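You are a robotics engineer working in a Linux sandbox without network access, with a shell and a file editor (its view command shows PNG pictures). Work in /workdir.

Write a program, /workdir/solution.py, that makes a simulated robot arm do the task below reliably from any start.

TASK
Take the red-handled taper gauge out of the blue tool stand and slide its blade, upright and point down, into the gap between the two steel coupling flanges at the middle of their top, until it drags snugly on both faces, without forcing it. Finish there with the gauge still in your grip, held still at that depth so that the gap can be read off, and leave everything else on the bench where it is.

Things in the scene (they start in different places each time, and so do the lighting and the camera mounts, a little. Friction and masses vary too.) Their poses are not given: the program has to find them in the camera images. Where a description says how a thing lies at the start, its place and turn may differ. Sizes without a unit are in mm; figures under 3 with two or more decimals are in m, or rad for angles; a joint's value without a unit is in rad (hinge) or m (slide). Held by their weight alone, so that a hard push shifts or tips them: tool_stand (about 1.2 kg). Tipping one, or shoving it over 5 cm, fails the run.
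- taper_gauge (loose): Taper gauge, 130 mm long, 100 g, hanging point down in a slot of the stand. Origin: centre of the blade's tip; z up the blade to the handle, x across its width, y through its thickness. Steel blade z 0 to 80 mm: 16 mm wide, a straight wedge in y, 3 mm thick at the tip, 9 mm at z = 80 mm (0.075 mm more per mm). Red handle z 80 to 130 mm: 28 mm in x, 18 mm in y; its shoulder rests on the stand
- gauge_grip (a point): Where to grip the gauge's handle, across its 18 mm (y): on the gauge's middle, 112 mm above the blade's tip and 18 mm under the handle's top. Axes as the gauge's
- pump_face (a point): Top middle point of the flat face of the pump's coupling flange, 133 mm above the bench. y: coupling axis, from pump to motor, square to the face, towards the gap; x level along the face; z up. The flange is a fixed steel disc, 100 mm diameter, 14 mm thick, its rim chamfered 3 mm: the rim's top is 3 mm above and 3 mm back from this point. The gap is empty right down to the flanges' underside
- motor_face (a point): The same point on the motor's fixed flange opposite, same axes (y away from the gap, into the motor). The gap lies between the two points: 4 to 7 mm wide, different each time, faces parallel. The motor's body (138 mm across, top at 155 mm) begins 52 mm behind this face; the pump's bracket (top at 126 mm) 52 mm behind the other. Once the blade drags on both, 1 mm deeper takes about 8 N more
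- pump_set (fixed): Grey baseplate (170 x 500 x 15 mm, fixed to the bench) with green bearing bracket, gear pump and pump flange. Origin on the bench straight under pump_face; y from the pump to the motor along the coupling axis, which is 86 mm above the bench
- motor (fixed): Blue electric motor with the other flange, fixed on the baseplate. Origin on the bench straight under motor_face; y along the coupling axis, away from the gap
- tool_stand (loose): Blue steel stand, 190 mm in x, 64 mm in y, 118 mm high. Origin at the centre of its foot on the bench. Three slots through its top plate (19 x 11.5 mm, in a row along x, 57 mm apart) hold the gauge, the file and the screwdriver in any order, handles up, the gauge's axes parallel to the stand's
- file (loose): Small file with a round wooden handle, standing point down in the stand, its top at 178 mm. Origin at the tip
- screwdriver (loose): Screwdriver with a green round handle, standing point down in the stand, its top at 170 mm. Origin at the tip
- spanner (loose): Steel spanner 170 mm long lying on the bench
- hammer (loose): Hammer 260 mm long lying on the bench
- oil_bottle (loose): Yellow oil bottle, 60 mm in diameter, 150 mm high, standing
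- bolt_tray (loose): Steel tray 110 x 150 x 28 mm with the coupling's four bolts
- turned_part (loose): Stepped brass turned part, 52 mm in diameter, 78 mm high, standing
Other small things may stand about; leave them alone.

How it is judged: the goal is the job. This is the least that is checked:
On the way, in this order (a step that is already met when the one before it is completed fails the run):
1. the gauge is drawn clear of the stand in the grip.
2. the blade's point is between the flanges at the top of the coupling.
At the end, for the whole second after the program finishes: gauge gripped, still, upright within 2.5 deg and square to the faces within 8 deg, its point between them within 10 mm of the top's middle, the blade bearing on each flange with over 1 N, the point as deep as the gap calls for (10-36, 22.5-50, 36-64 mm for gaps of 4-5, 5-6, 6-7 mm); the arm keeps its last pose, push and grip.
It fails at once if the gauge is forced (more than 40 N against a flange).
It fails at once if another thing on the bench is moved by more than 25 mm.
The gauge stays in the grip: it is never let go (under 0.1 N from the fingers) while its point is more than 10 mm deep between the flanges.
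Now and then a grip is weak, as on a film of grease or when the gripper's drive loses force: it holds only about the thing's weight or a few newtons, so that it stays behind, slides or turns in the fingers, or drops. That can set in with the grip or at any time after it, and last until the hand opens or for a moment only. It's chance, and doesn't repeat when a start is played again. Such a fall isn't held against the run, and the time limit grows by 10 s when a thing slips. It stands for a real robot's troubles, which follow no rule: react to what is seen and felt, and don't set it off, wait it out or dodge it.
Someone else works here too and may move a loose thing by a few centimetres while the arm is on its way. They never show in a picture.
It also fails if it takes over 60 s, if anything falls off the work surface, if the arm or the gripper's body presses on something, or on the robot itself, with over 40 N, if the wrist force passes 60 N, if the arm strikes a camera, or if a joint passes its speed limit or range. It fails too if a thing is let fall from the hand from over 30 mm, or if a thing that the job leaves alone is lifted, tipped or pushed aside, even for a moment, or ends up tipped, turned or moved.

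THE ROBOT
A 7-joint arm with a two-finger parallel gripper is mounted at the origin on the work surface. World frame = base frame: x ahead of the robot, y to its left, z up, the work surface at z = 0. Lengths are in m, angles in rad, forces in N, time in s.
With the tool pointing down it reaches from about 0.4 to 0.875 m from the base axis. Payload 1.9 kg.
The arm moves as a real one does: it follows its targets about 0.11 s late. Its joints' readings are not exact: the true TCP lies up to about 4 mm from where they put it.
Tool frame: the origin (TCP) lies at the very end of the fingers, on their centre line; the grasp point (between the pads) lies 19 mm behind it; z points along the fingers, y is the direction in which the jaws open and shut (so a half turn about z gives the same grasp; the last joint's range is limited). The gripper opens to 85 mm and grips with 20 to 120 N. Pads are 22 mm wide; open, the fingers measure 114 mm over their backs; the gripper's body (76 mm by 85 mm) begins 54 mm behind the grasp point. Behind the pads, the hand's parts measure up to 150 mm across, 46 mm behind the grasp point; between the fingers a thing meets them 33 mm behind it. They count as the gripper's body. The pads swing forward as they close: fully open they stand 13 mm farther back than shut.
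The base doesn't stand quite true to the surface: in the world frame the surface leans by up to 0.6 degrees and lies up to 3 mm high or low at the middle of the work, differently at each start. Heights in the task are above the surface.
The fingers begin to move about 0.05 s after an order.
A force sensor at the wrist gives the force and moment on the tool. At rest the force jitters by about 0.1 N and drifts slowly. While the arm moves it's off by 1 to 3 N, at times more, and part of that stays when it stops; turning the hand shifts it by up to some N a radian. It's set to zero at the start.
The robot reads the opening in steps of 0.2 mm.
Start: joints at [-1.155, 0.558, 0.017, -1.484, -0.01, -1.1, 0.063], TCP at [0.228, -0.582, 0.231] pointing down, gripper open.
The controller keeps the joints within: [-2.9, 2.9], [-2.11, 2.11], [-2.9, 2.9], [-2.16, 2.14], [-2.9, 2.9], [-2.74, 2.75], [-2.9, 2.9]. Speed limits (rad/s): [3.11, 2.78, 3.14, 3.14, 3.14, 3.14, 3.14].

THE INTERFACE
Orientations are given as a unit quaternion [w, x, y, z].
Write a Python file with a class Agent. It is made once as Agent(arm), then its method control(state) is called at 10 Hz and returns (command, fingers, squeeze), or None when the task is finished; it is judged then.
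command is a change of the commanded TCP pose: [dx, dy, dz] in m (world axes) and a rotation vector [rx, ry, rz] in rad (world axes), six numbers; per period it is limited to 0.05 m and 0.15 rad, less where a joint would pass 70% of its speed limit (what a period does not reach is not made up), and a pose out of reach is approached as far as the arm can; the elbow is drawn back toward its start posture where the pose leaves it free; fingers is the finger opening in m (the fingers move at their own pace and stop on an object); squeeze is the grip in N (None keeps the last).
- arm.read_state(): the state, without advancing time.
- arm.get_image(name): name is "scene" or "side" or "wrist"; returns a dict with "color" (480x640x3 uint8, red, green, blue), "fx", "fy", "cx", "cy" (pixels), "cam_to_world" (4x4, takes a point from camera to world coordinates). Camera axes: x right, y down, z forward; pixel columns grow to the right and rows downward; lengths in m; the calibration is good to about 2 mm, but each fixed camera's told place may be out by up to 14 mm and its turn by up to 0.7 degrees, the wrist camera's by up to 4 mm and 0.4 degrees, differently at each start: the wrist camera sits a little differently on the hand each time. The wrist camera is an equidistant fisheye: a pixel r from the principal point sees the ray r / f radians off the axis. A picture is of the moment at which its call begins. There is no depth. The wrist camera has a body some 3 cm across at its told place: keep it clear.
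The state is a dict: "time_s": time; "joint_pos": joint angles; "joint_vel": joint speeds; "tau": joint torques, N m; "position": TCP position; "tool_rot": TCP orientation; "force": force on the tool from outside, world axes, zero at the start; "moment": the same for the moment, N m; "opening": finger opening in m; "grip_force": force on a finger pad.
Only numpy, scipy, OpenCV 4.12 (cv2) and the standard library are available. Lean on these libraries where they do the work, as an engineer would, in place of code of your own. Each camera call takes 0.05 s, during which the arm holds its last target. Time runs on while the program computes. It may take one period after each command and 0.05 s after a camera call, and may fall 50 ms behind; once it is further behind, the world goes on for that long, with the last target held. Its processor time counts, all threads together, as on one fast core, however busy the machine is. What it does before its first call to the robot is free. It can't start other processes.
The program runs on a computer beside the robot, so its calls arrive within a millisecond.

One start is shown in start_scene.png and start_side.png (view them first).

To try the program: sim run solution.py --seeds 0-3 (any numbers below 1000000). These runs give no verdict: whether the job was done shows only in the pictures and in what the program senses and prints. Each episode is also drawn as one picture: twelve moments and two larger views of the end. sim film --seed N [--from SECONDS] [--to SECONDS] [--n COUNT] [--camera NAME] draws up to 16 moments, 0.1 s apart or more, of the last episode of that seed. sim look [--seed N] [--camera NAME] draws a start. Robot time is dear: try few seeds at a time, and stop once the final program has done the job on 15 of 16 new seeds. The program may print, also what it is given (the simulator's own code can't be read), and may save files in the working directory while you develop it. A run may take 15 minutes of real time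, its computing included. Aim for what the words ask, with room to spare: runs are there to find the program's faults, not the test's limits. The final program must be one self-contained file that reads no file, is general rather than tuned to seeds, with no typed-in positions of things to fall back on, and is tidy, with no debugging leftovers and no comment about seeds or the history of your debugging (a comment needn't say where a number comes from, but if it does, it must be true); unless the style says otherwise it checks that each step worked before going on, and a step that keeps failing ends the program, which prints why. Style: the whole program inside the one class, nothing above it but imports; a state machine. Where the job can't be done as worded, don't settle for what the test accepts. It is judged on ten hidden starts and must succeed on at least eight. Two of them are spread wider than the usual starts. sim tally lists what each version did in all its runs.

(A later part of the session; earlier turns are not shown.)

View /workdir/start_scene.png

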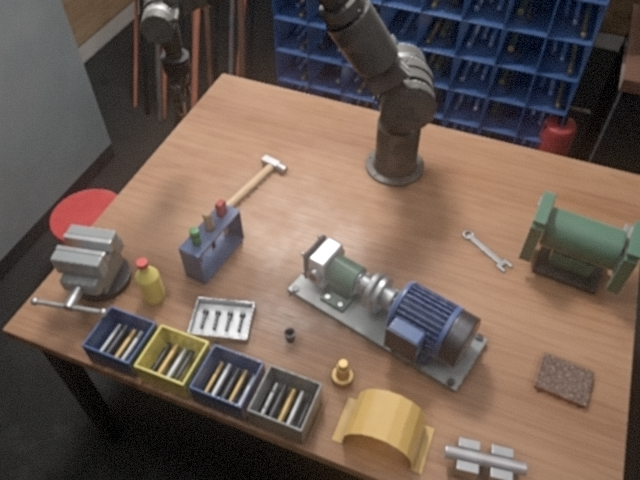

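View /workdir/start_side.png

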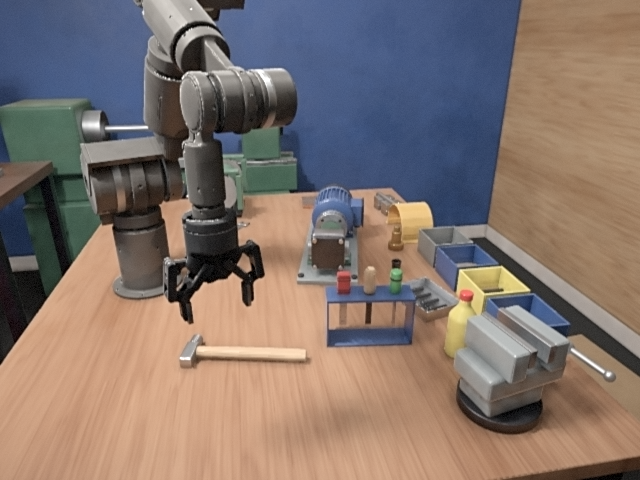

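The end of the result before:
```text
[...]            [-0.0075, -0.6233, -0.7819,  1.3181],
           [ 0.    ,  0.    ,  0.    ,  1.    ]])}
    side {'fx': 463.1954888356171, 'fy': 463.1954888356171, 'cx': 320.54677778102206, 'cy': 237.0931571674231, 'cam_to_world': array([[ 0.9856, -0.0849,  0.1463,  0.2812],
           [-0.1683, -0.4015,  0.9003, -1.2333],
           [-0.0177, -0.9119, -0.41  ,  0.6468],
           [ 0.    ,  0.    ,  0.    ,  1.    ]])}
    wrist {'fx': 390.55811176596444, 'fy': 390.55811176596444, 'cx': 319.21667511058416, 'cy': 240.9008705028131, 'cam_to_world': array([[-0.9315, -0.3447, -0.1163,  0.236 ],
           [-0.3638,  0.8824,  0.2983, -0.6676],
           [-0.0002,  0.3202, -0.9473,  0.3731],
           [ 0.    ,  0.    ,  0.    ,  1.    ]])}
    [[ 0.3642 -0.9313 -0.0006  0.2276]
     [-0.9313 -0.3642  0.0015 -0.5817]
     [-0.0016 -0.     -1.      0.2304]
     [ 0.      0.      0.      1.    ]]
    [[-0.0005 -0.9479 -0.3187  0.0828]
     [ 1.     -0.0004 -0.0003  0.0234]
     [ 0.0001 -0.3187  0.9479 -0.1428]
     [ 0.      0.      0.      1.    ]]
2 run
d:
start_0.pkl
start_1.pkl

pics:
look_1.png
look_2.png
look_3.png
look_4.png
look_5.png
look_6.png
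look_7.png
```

```bash
cd /workdir; mkdir -p looks; for s in $(seq 0 23); do for c in scene side; do p=$(sim look --seed $s --camera $c | awk '{print $2}'); mv $p looks/${c}_$s.png; done; done; python3 -c "
import cv2,numpy as np
im=[cv2.imread(f'looks/side_{i}.png')[130:430,180:580] for i in range(24)]
cv2.imwrite('m.png',np.vstack([np.hstack(im[i*5:i*5+5]) for i in range(4)]))
im=[cv2.imread(f'looks/scene_{i}.png')[130:430,120:560] for i in range(24)]
cv2.imwrite('m2.png',np.vstack([np.hstack(im[i*4+6:i*4+10]) for i in range(4)]))"
```

View /workdir/m.png

View /workdir/m2.png

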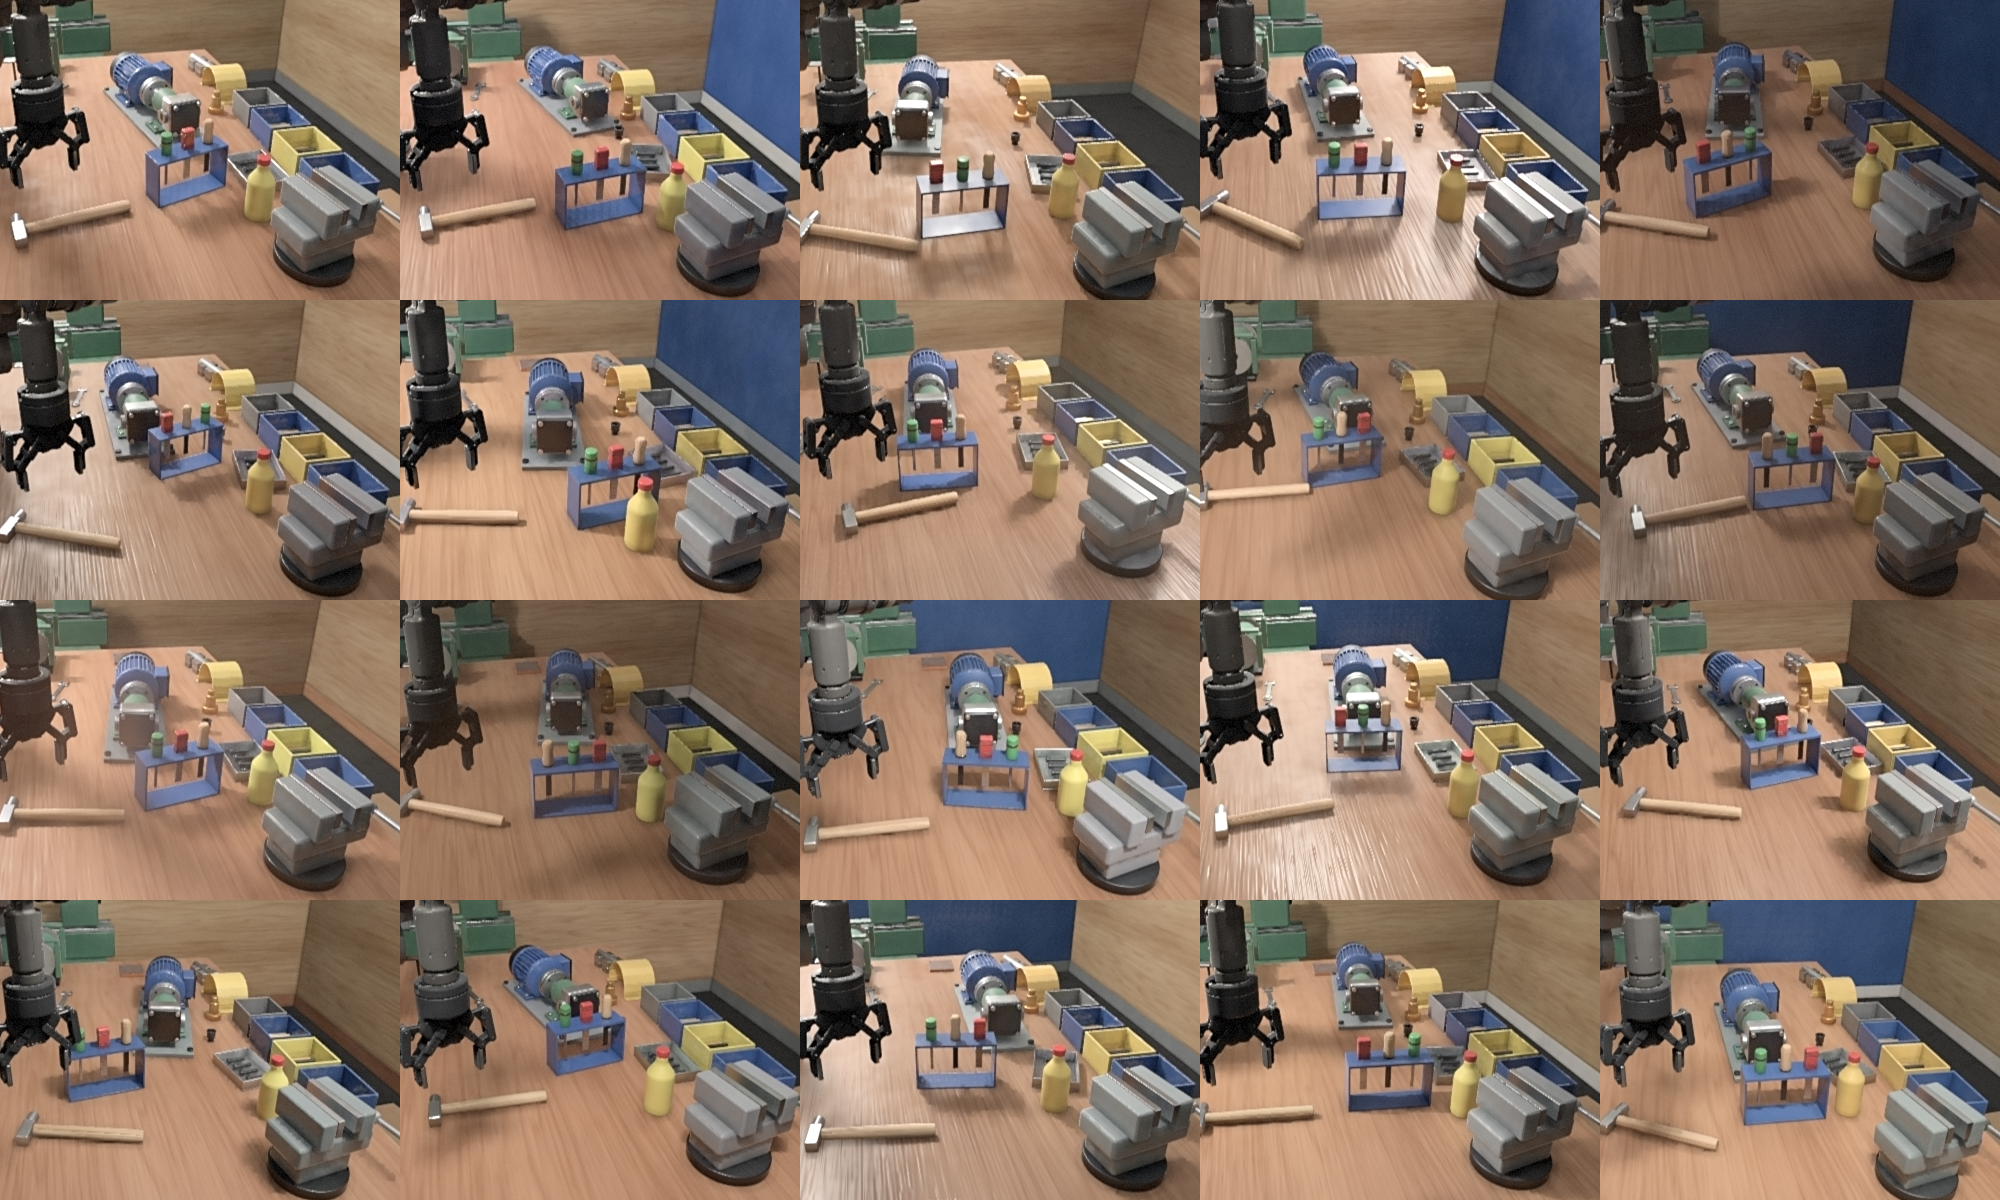

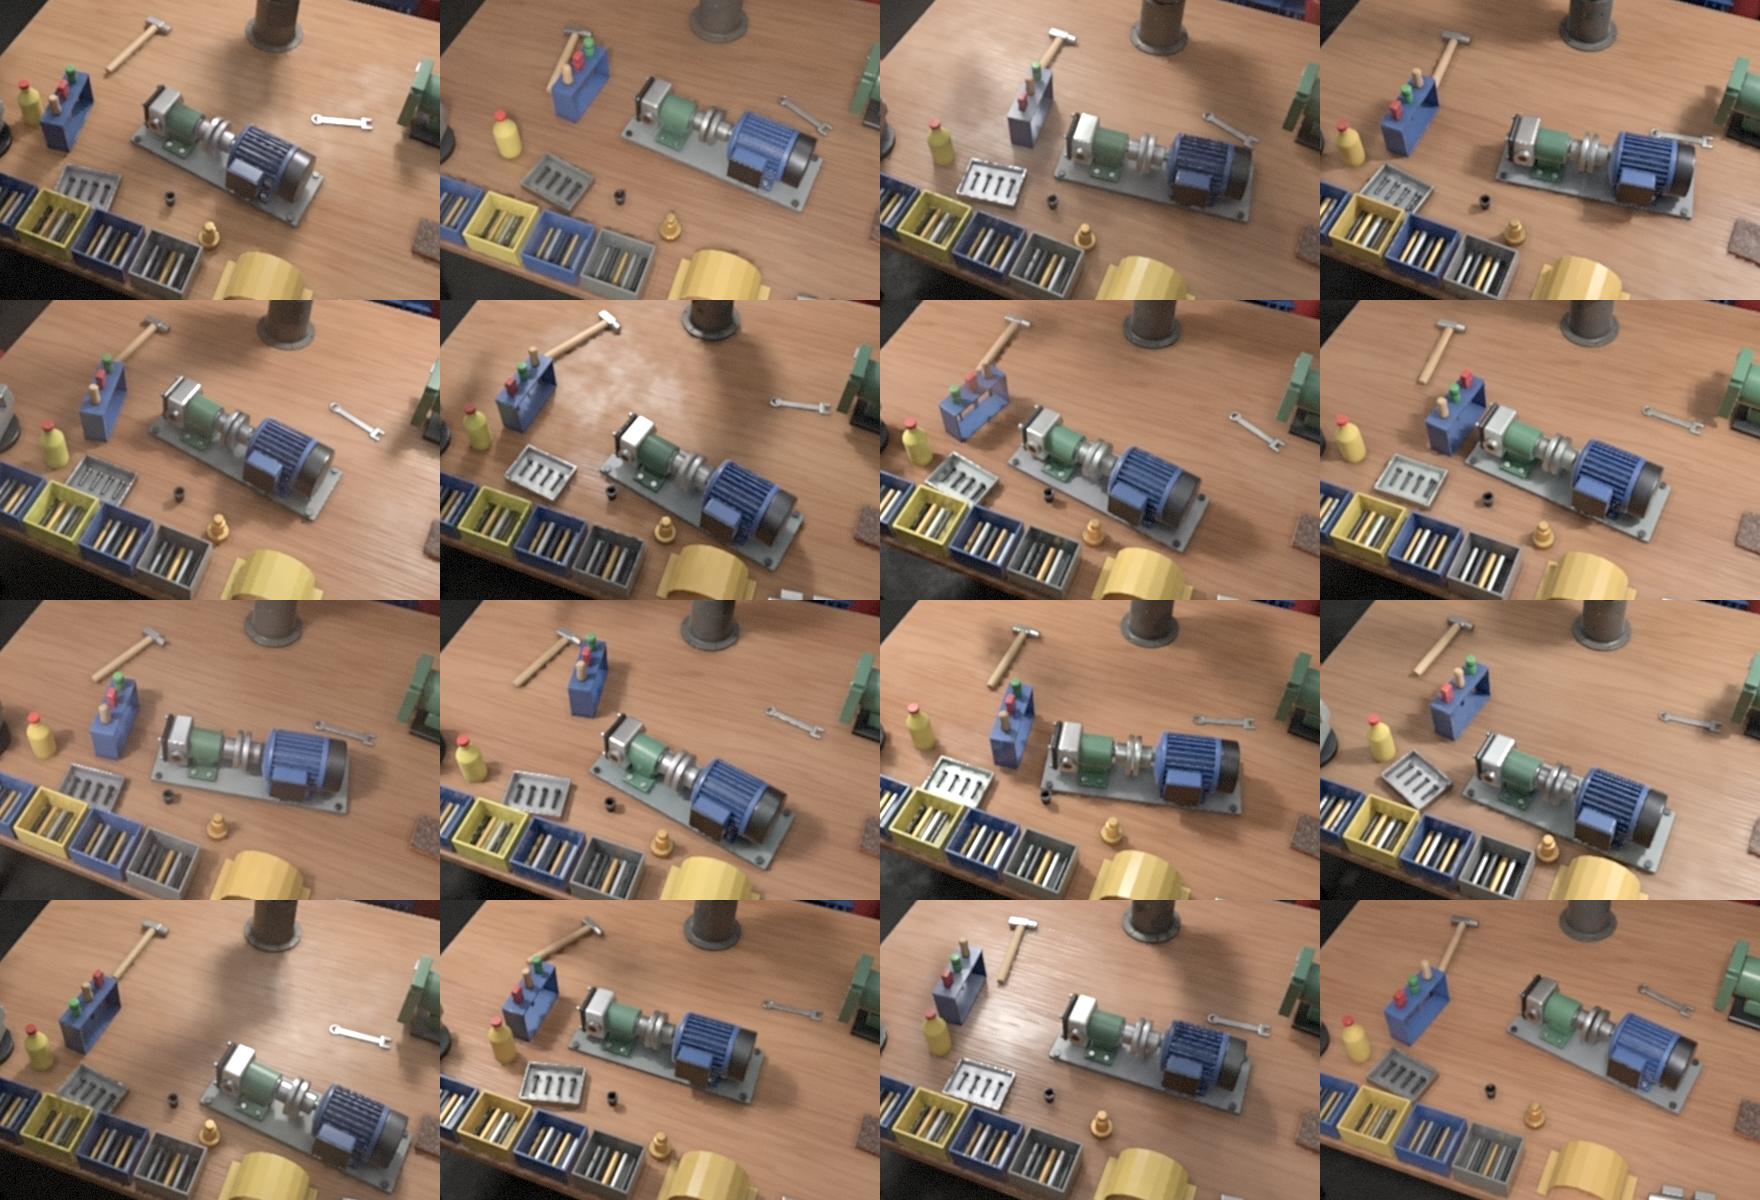

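```bash
cd /workdir; cat > c0.py <<'E'
import cv2,numpy as np
def masks(rgb):
    h,s,v=cv2.split(cv2.cvtColor(cv2.GaussianBlur(rgb,(0,0),0.7),cv2.COLOR_RGB2HSV))
    return dict(red=((h<=4)|(h>=165))&(s>90)&(v>45), green=(h>40)&(h<90)&(s>45)&(v>35), blue=(h>100)&(h<130)&(s>60)&(v>35), yellow=(h>20)&(h<36)&(s>90)&(v>60))
col=dict(red=(0,0,255),green=(0,255,0),blue=(255,0,0),yellow=(0,255,255))
def vis(f):
    b=cv2.imread(f); o=b//3
    for k,m in masks(b[...,::-1].copy()).items(): o[m]=col[k]
    return o
im=[vis(f'looks/side_{i}.png')[130:430,180:580] for i in range(24)]
cv2.imwrite('m.png',np.vstack([np.hstack(im[i*5:i*5+5]) for i in range(4)]))
im=[vis(f'looks/scene_{i}.png')[130:430,120:560] for i in range(24)]
cv2.imwrite('m2.png',np.vstack([np.hstack(im[i*4+6:i*4+10]) for i in range(4)]))
E
python3 c0.py
```

View /workdir/m.png

View /workdir/m2.png

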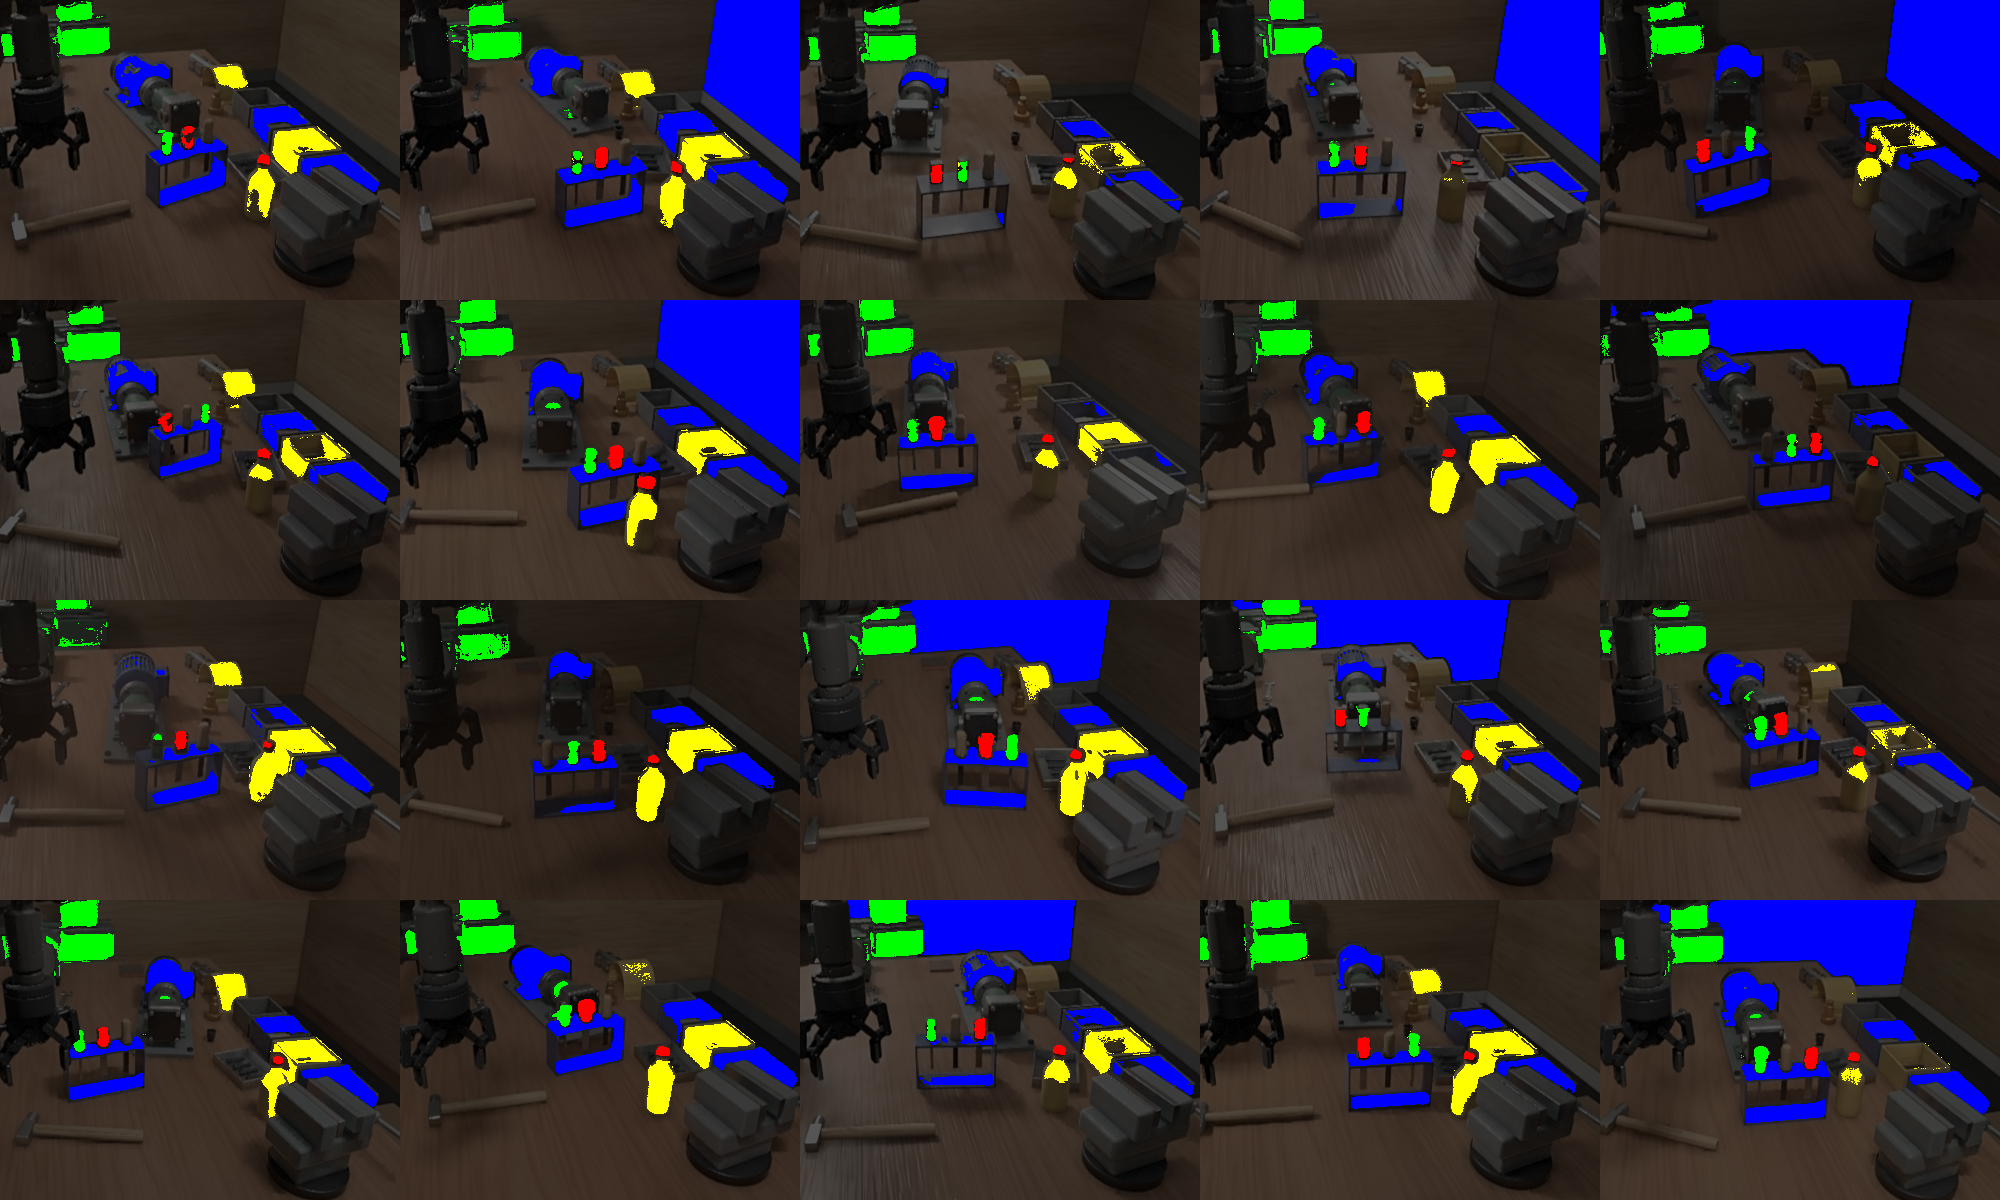

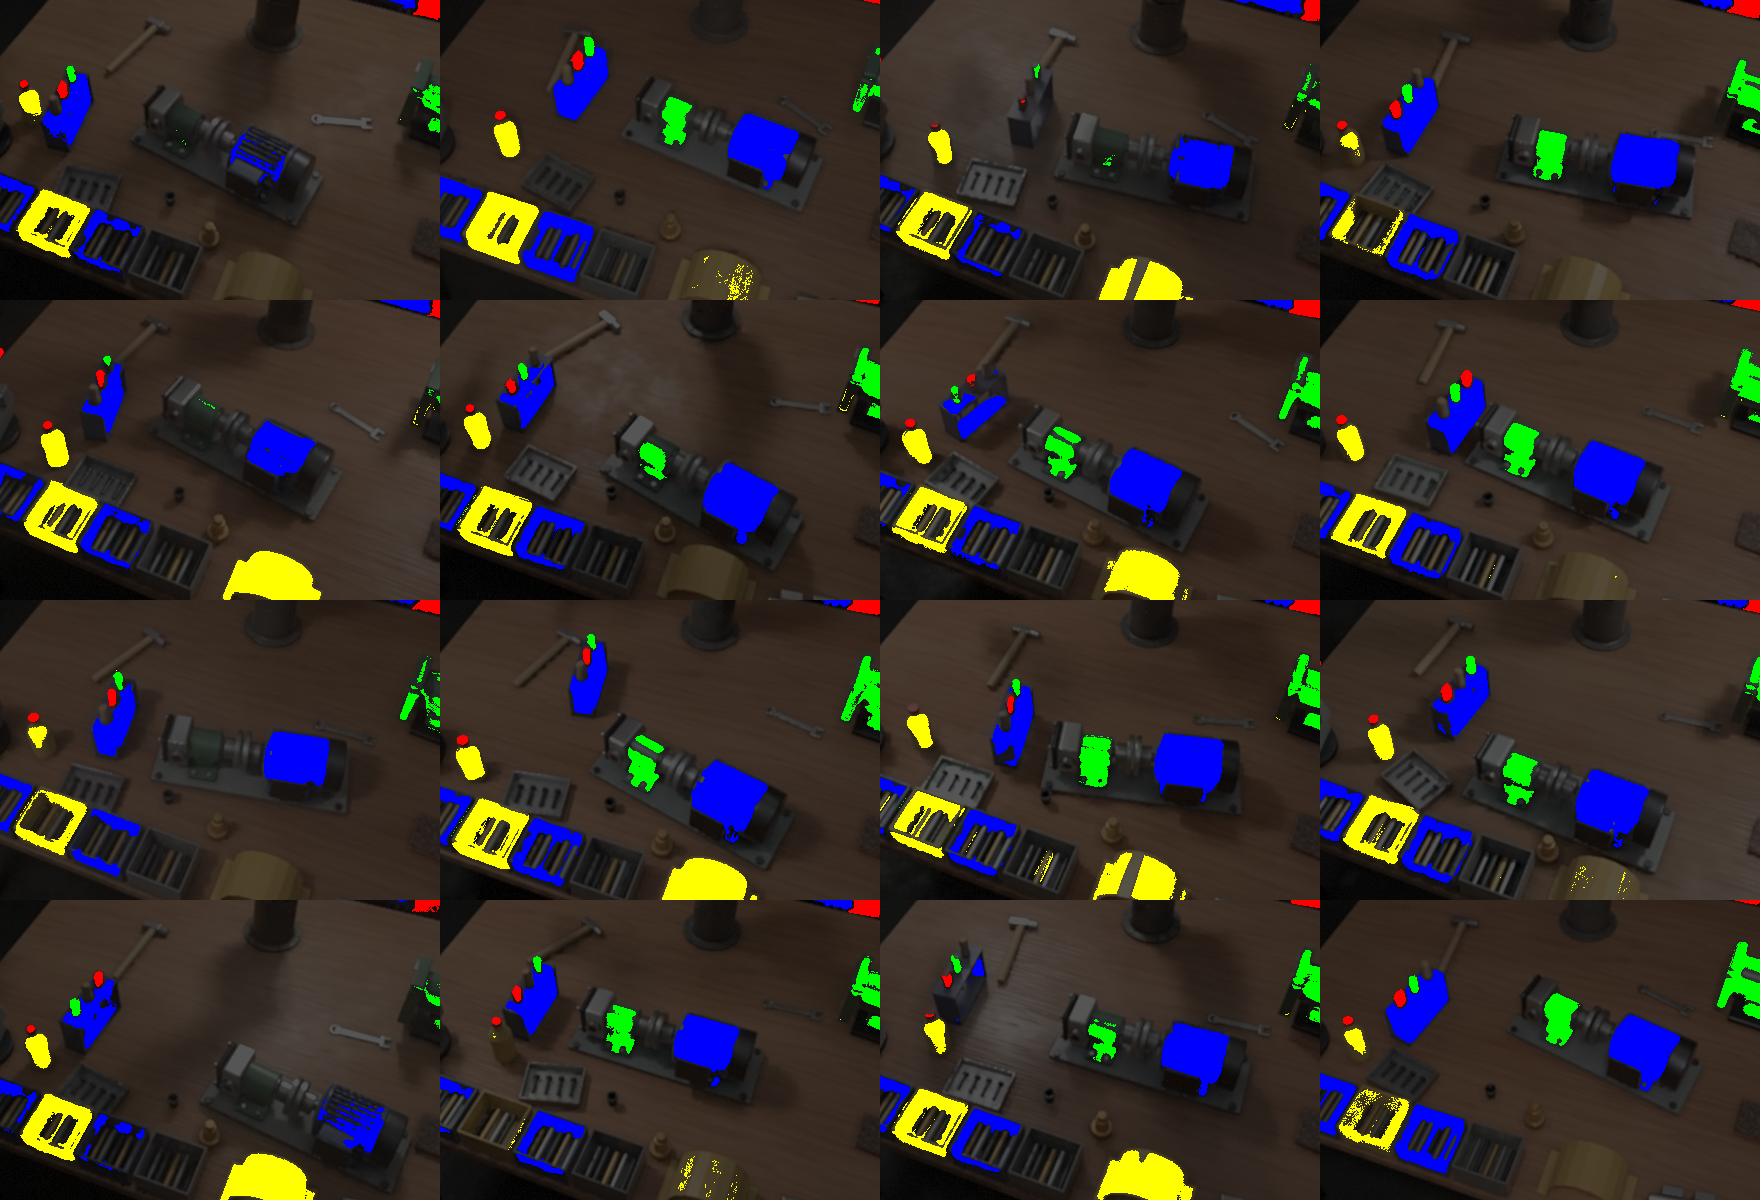

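```bash
cd /workdir; cat > c1.py <<'E'
import cv2,numpy as np,pickle
d0=pickle.load(open('d/start_0.pkl','rb'));d1=pickle.load(open('d/start_1.pkl','rb'))
def proj(im,P):
    T=im['cam_to_world']; c=(P-T[:3,3])@T[:3,:3]
    return np.stack([im['fx']*c[...,0]/c[...,2]+im['cx'],im['fy']*c[...,1]/c[...,2]+im['cy']],-1)
out=[]
for i in range(12):
    im=dict(d1['scene'] if i==1 else d0['scene']); im['color']=cv2.imread(f'looks/scene_{i}.png')[...,::-1].copy()
    X,Y=np.meshgrid(np.arange(.25,.95,.004),np.arange(-.6,.6,.004),indexing='ij')
    uv=proj(im,np.stack([X,Y,0*X+.11],-1)).astype(np.float32)
    r=cv2.remap(im['color'],uv,None,cv2.INTER_LINEAR)
    lab=cv2.cvtColor(r.astype(np.float32)/255,cv2.COLOR_RGB2Lab)
    f=np.stack([np.clip((-lab[...,2]-2)/10,0,1),np.clip((-lab[...,1]-1)/6,0,1)*(lab[...,2]<22),np.clip((lab[...,1]-.6*lab[...,2]-8)/10,0,1)],-1)
    out.append(np.hstack([r[...,::-1],(f*255).astype(np.uint8)]))
cv2.imwrite('m.png',np.vstack([np.hstack(out[i*3:i*3+3]) for i in range(4)]))
cv2.imwrite('m2.png',cv2.resize(out[1][:,:300],None,fx=4,fy=4))
E
python3 c1.py
```

View /workdir/m.png

View /workdir/m2.png

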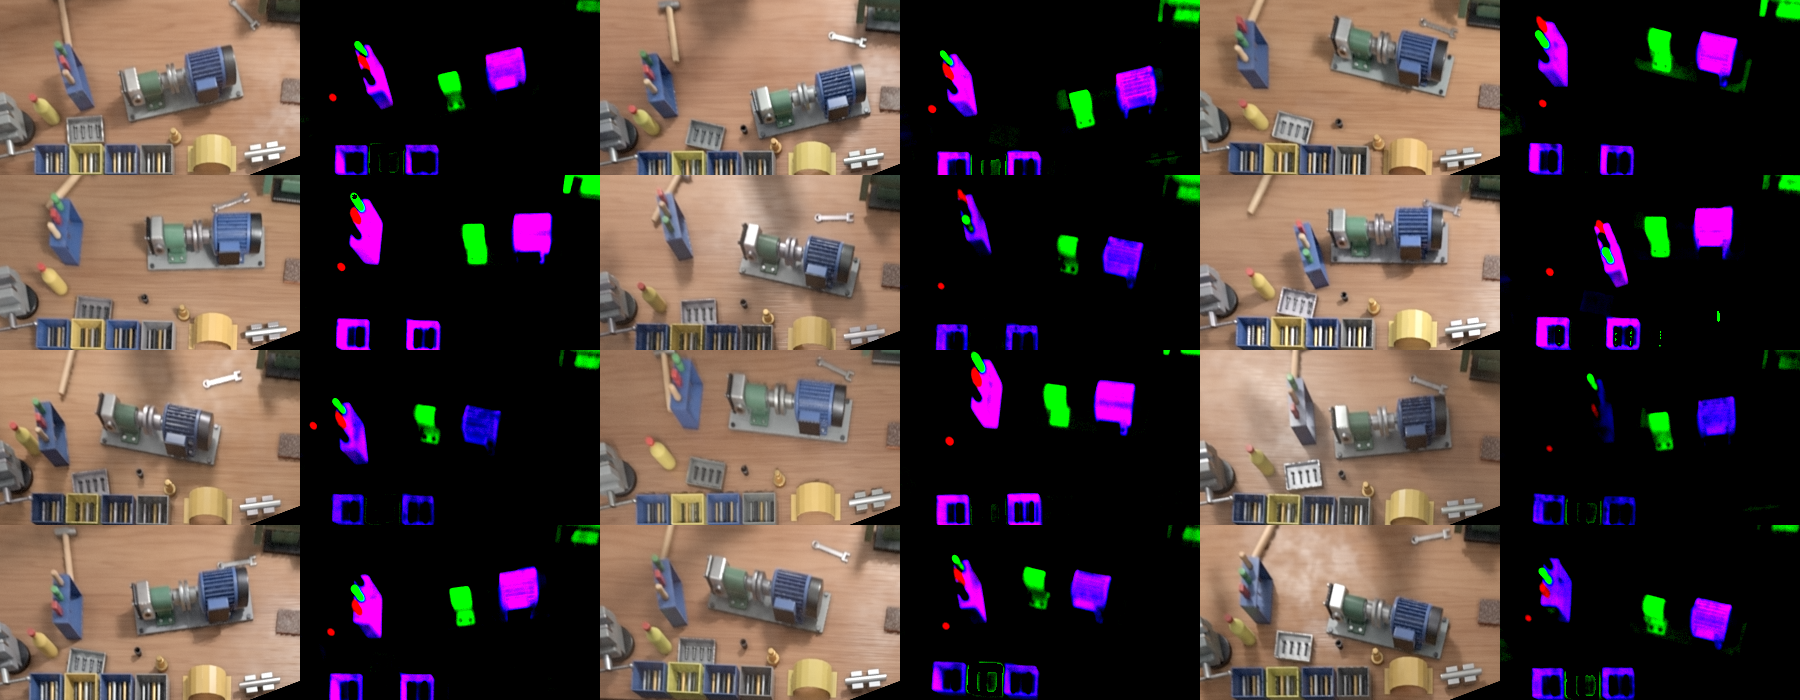

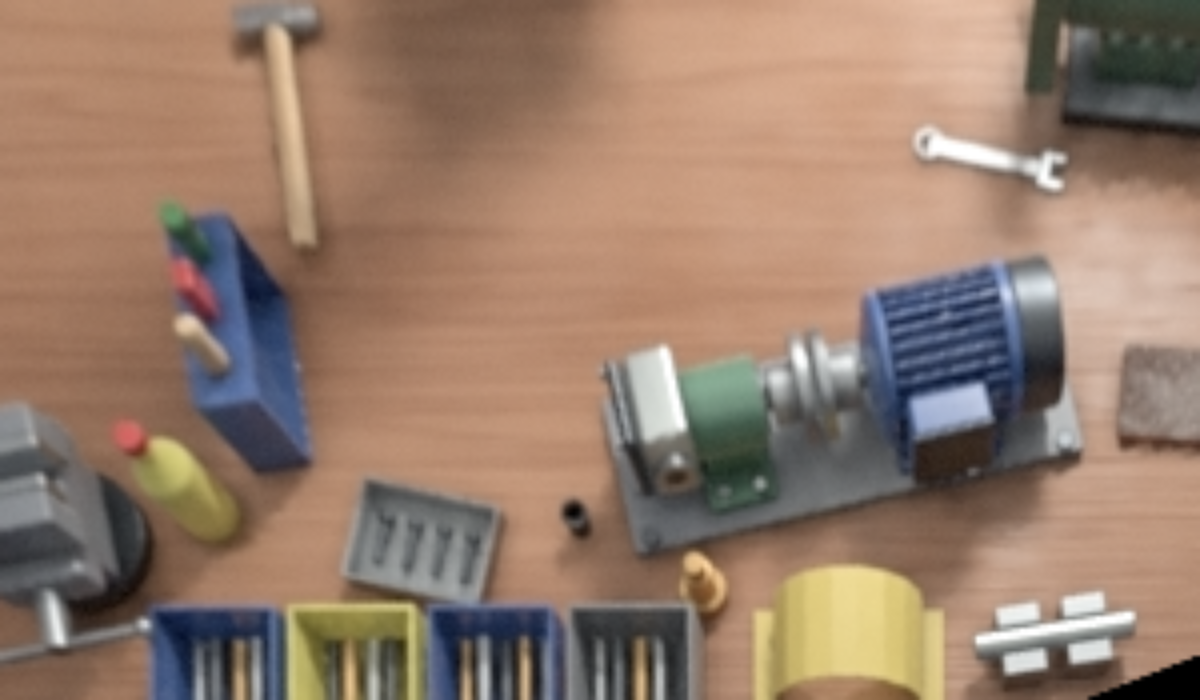

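```bash
cd /workdir; cat > p1.py <<'E'
import numpy as np, pickle, os, time, cv2
from scipy.spatial.transform import Rotation as R
def down(yaw): return R.from_euler('z',yaw)*R.from_euler('x',np.pi)
class Agent:
    def __init__(s, arm):
        s.arm=arm; s.g=None; s.log=[]; s.ims={}; s.f=0.085; s.sq=60
    def rot(s): q=s.st['tool_rot']; return R.from_quat([*q[1:],q[0]])
    def go(s,p,r,v=.35,w=1.0,settle=4):
        p0,r0=s.p.copy(),s.r; dr=(r*r0.inv()).as_rotvec(); p=np.array(p)
        n=int(np.ceil(10*max(1.5*np.linalg.norm(p-p0)/v,1.5*np.linalg.norm(dr)/w,.3)))
        for i in range(1,n+1):
            u=i/n; u=u*u*(3-2*u)
            pn=p0+u*(p-p0); rn=R.from_rotvec(u*dr)*r0
            c=np.r_[pn-s.p,(rn*s.r.inv()).as_rotvec()]; s.p,s.r=pn,rn
            yield c
        for i in range(settle): yield np.zeros(6)
    def snap(s,name,cams=('wrist',)):
        for c in cams:
            st=s.arm.read_state(); im=s.arm.get_image(c); im['st']=st; s.ims[name+'_'+c]=im
        print(name,round(s.st['time_s'],2),((s.st['position']-s.p)*1e3).round(2),np.degrees((s.rot()*s.r.inv()).as_rotvec()).round(2),s.st['force'].round(2),s.st['opening'],s.st['joint_pos'].round(2))
    def main(s):
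        s.p=s.st['position'].copy(); s.r=s.rot()
        yield from s.go(s.p+[0,0,.07],s.r,settle=0)
        g=np.array([.555,-.395,0]); gy=np.radians(10); ex=np.array([np.cos(gy),np.sin(gy),0]); ey=np.array([np.sin(gy),-np.cos(gy),0])
        yield from s.go(g+[0,0,.30],down(gy)); s.snap('g0')
        yield from s.go(g-.083*ex-.023*ey+[0,0,.22],down(gy)); s.snap('g1')
        yield from s.go(g+[0,0,.22],down(gy)); s.snap('g2')
        yield from s.go(g+[0,0,.19],down(gy)); s.snap('g3',('wrist','side','scene'))
        yield from s.go(g+[0,0,.25],down(gy),settle=0)
        g=np.array([.635,.21,0]); gy=np.radians(15); ex=np.array([np.cos(gy),np.sin(gy),0]); ey=np.array([np.sin(gy),-np.cos(gy),0])
        yield from s.go(g+[0,0,.28],down(gy)); s.snap('c0')
        yield from s.go(g-.083*ex-.023*ey+[0,0,.28],down(gy)); s.snap('c1')
        yield from s.go(g-.083*ex-.023*ey+[0,0,.19],down(gy)); s.snap('c2')
        yield from s.go(g-.023*ey+[0,0,.19],down(gy)); s.snap('c3')
        yield from s.go(g+[0,0,.24],down(gy)); s.snap('c4',('wrist','side','scene'))
        s.f=0.018
        for i in range(12): yield np.zeros(6)
        s.snap('c5')
        pickle.dump((s.log,s.ims),open('/workdir/d/e1.pkl','wb'))
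    def control(s, st):
        s.st=st
        if s.g is None: s.g=s.main()
        c=next(s.g,None)
        s.log.append((st,s.p.copy()))
        return None if c is None else (c,s.f,s.sq)
E
sim run p1.py --seeds 1; python3 -c "
import pickle,cv2,numpy as np
l,ims=pickle.load(open('d/e1.pkl','rb'))
k=[k for k in ims if 'wrist' in k]; print(k)
im=[ims[x]['color'][...,::-1] for x in k]
cv2.imwrite('m.png',np.vstack([np.hstack(im[:2]),np.hstack(im[2:4])]))
cv2.imwrite('m2.png',np.vstack([np.hstack(im[4:7]),np.hstack(im[7:10])]))"
```

View /workdir/m.png

View /workdir/m2.png

```text
seed 1: ran (15.1 s)
  peaks (forces smoothed over 0.04 s; joint_speed as a share of its limit): {'wrist_N': 2.04, 'joint_speed': 0.27}
  printed:
    g0 2.9 [-0.26 -1.22  1.46] [-0.19 -0.03  0.1 ] [ 0.28  1.86 -0.18] 0.08494 [-0.74  0.57  0.29 -1.27 -0.16 -1.32 -0.63]
    g1 3.95 [-0.69 -2.66  0.84] [ 0.01 -0.09 -0.21] [ 0.07  1.37 -0.48] 0.08494 [-0.74  0.52  0.15 -1.58 -0.09 -1.05 -0.74]
    g2 4.8 [0.89 1.76 1.72] [ 0.14 -0.28  0.01] [0.77 2.16 0.26] 0.08494 [-0.66  0.64  0.16 -1.35 -0.1  -1.15 -0.67]
    g3 5.55 [ 0.04 -0.73  0.27] [-0.01 -0.01  0.04] [0.51 1.62 0.15] 0.08494 [-0.65  0.67  0.13 -1.38 -0.09 -1.09 -0.68]
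    c0 9.1 [ 0.6  -0.68  1.41] [-0.14 -0.21  0.06] [ 0.27  1.52 -0.1 ] 0.08494 [ 0.28  0.58  0.15 -1.31 -0.09 -1.26  0.17]
    c1 9.95 [ 1.32 -0.53  2.26] [ 0.03 -0.22 -0.08] [ 0.15  1.78 -0.2 ] 0.08494 [ 0.37  0.44  0.08 -1.54 -0.04 -1.16  0.2 ]
    c2 10.8 [-0.55 -0.67 -0.52] [-0.05  0.06 -0.01] [ 0.21  1.87 -0.01] 0.08494 [ 0.39  0.53  0.05 -1.65 -0.03 -0.96  0.19]
    c3 11.65 [-1.45  0.44  0.46] [ 0.07 -0.03 -0.02] [ 0.33  1.58 -0.05] 0.08494 [ 0.36  0.66  0.07 -1.4  -0.05 -1.08  0.18]
    c4 12.4 [ 0.54 -1.65  1.8 ] [-0.07 -0.2   0.03] [0.42 1.69 0.08] 0.08494 [ 0.32  0.62  0.08 -1.35 -0.05 -1.18  0.14]
    c5 13.75 [-0.46 -0.52  0.64] [-0.01 -0.02  0.  ] [ 0.19  1.69 -0.08] 0.01798 [ 0.33  0.62  0.07 -1.35 -0.04 -1.18  0.14]
seed 1 drawn, picture: /workdir/pics/film_3_1.png
1 run
['g0_wrist', 'g1_wrist', 'g2_wrist', 'g3_wrist', 'c0_wrist', 'c1_wrist', 'c2_wrist', 'c3_wrist', 'c4_wrist', 'c5_wrist']
```

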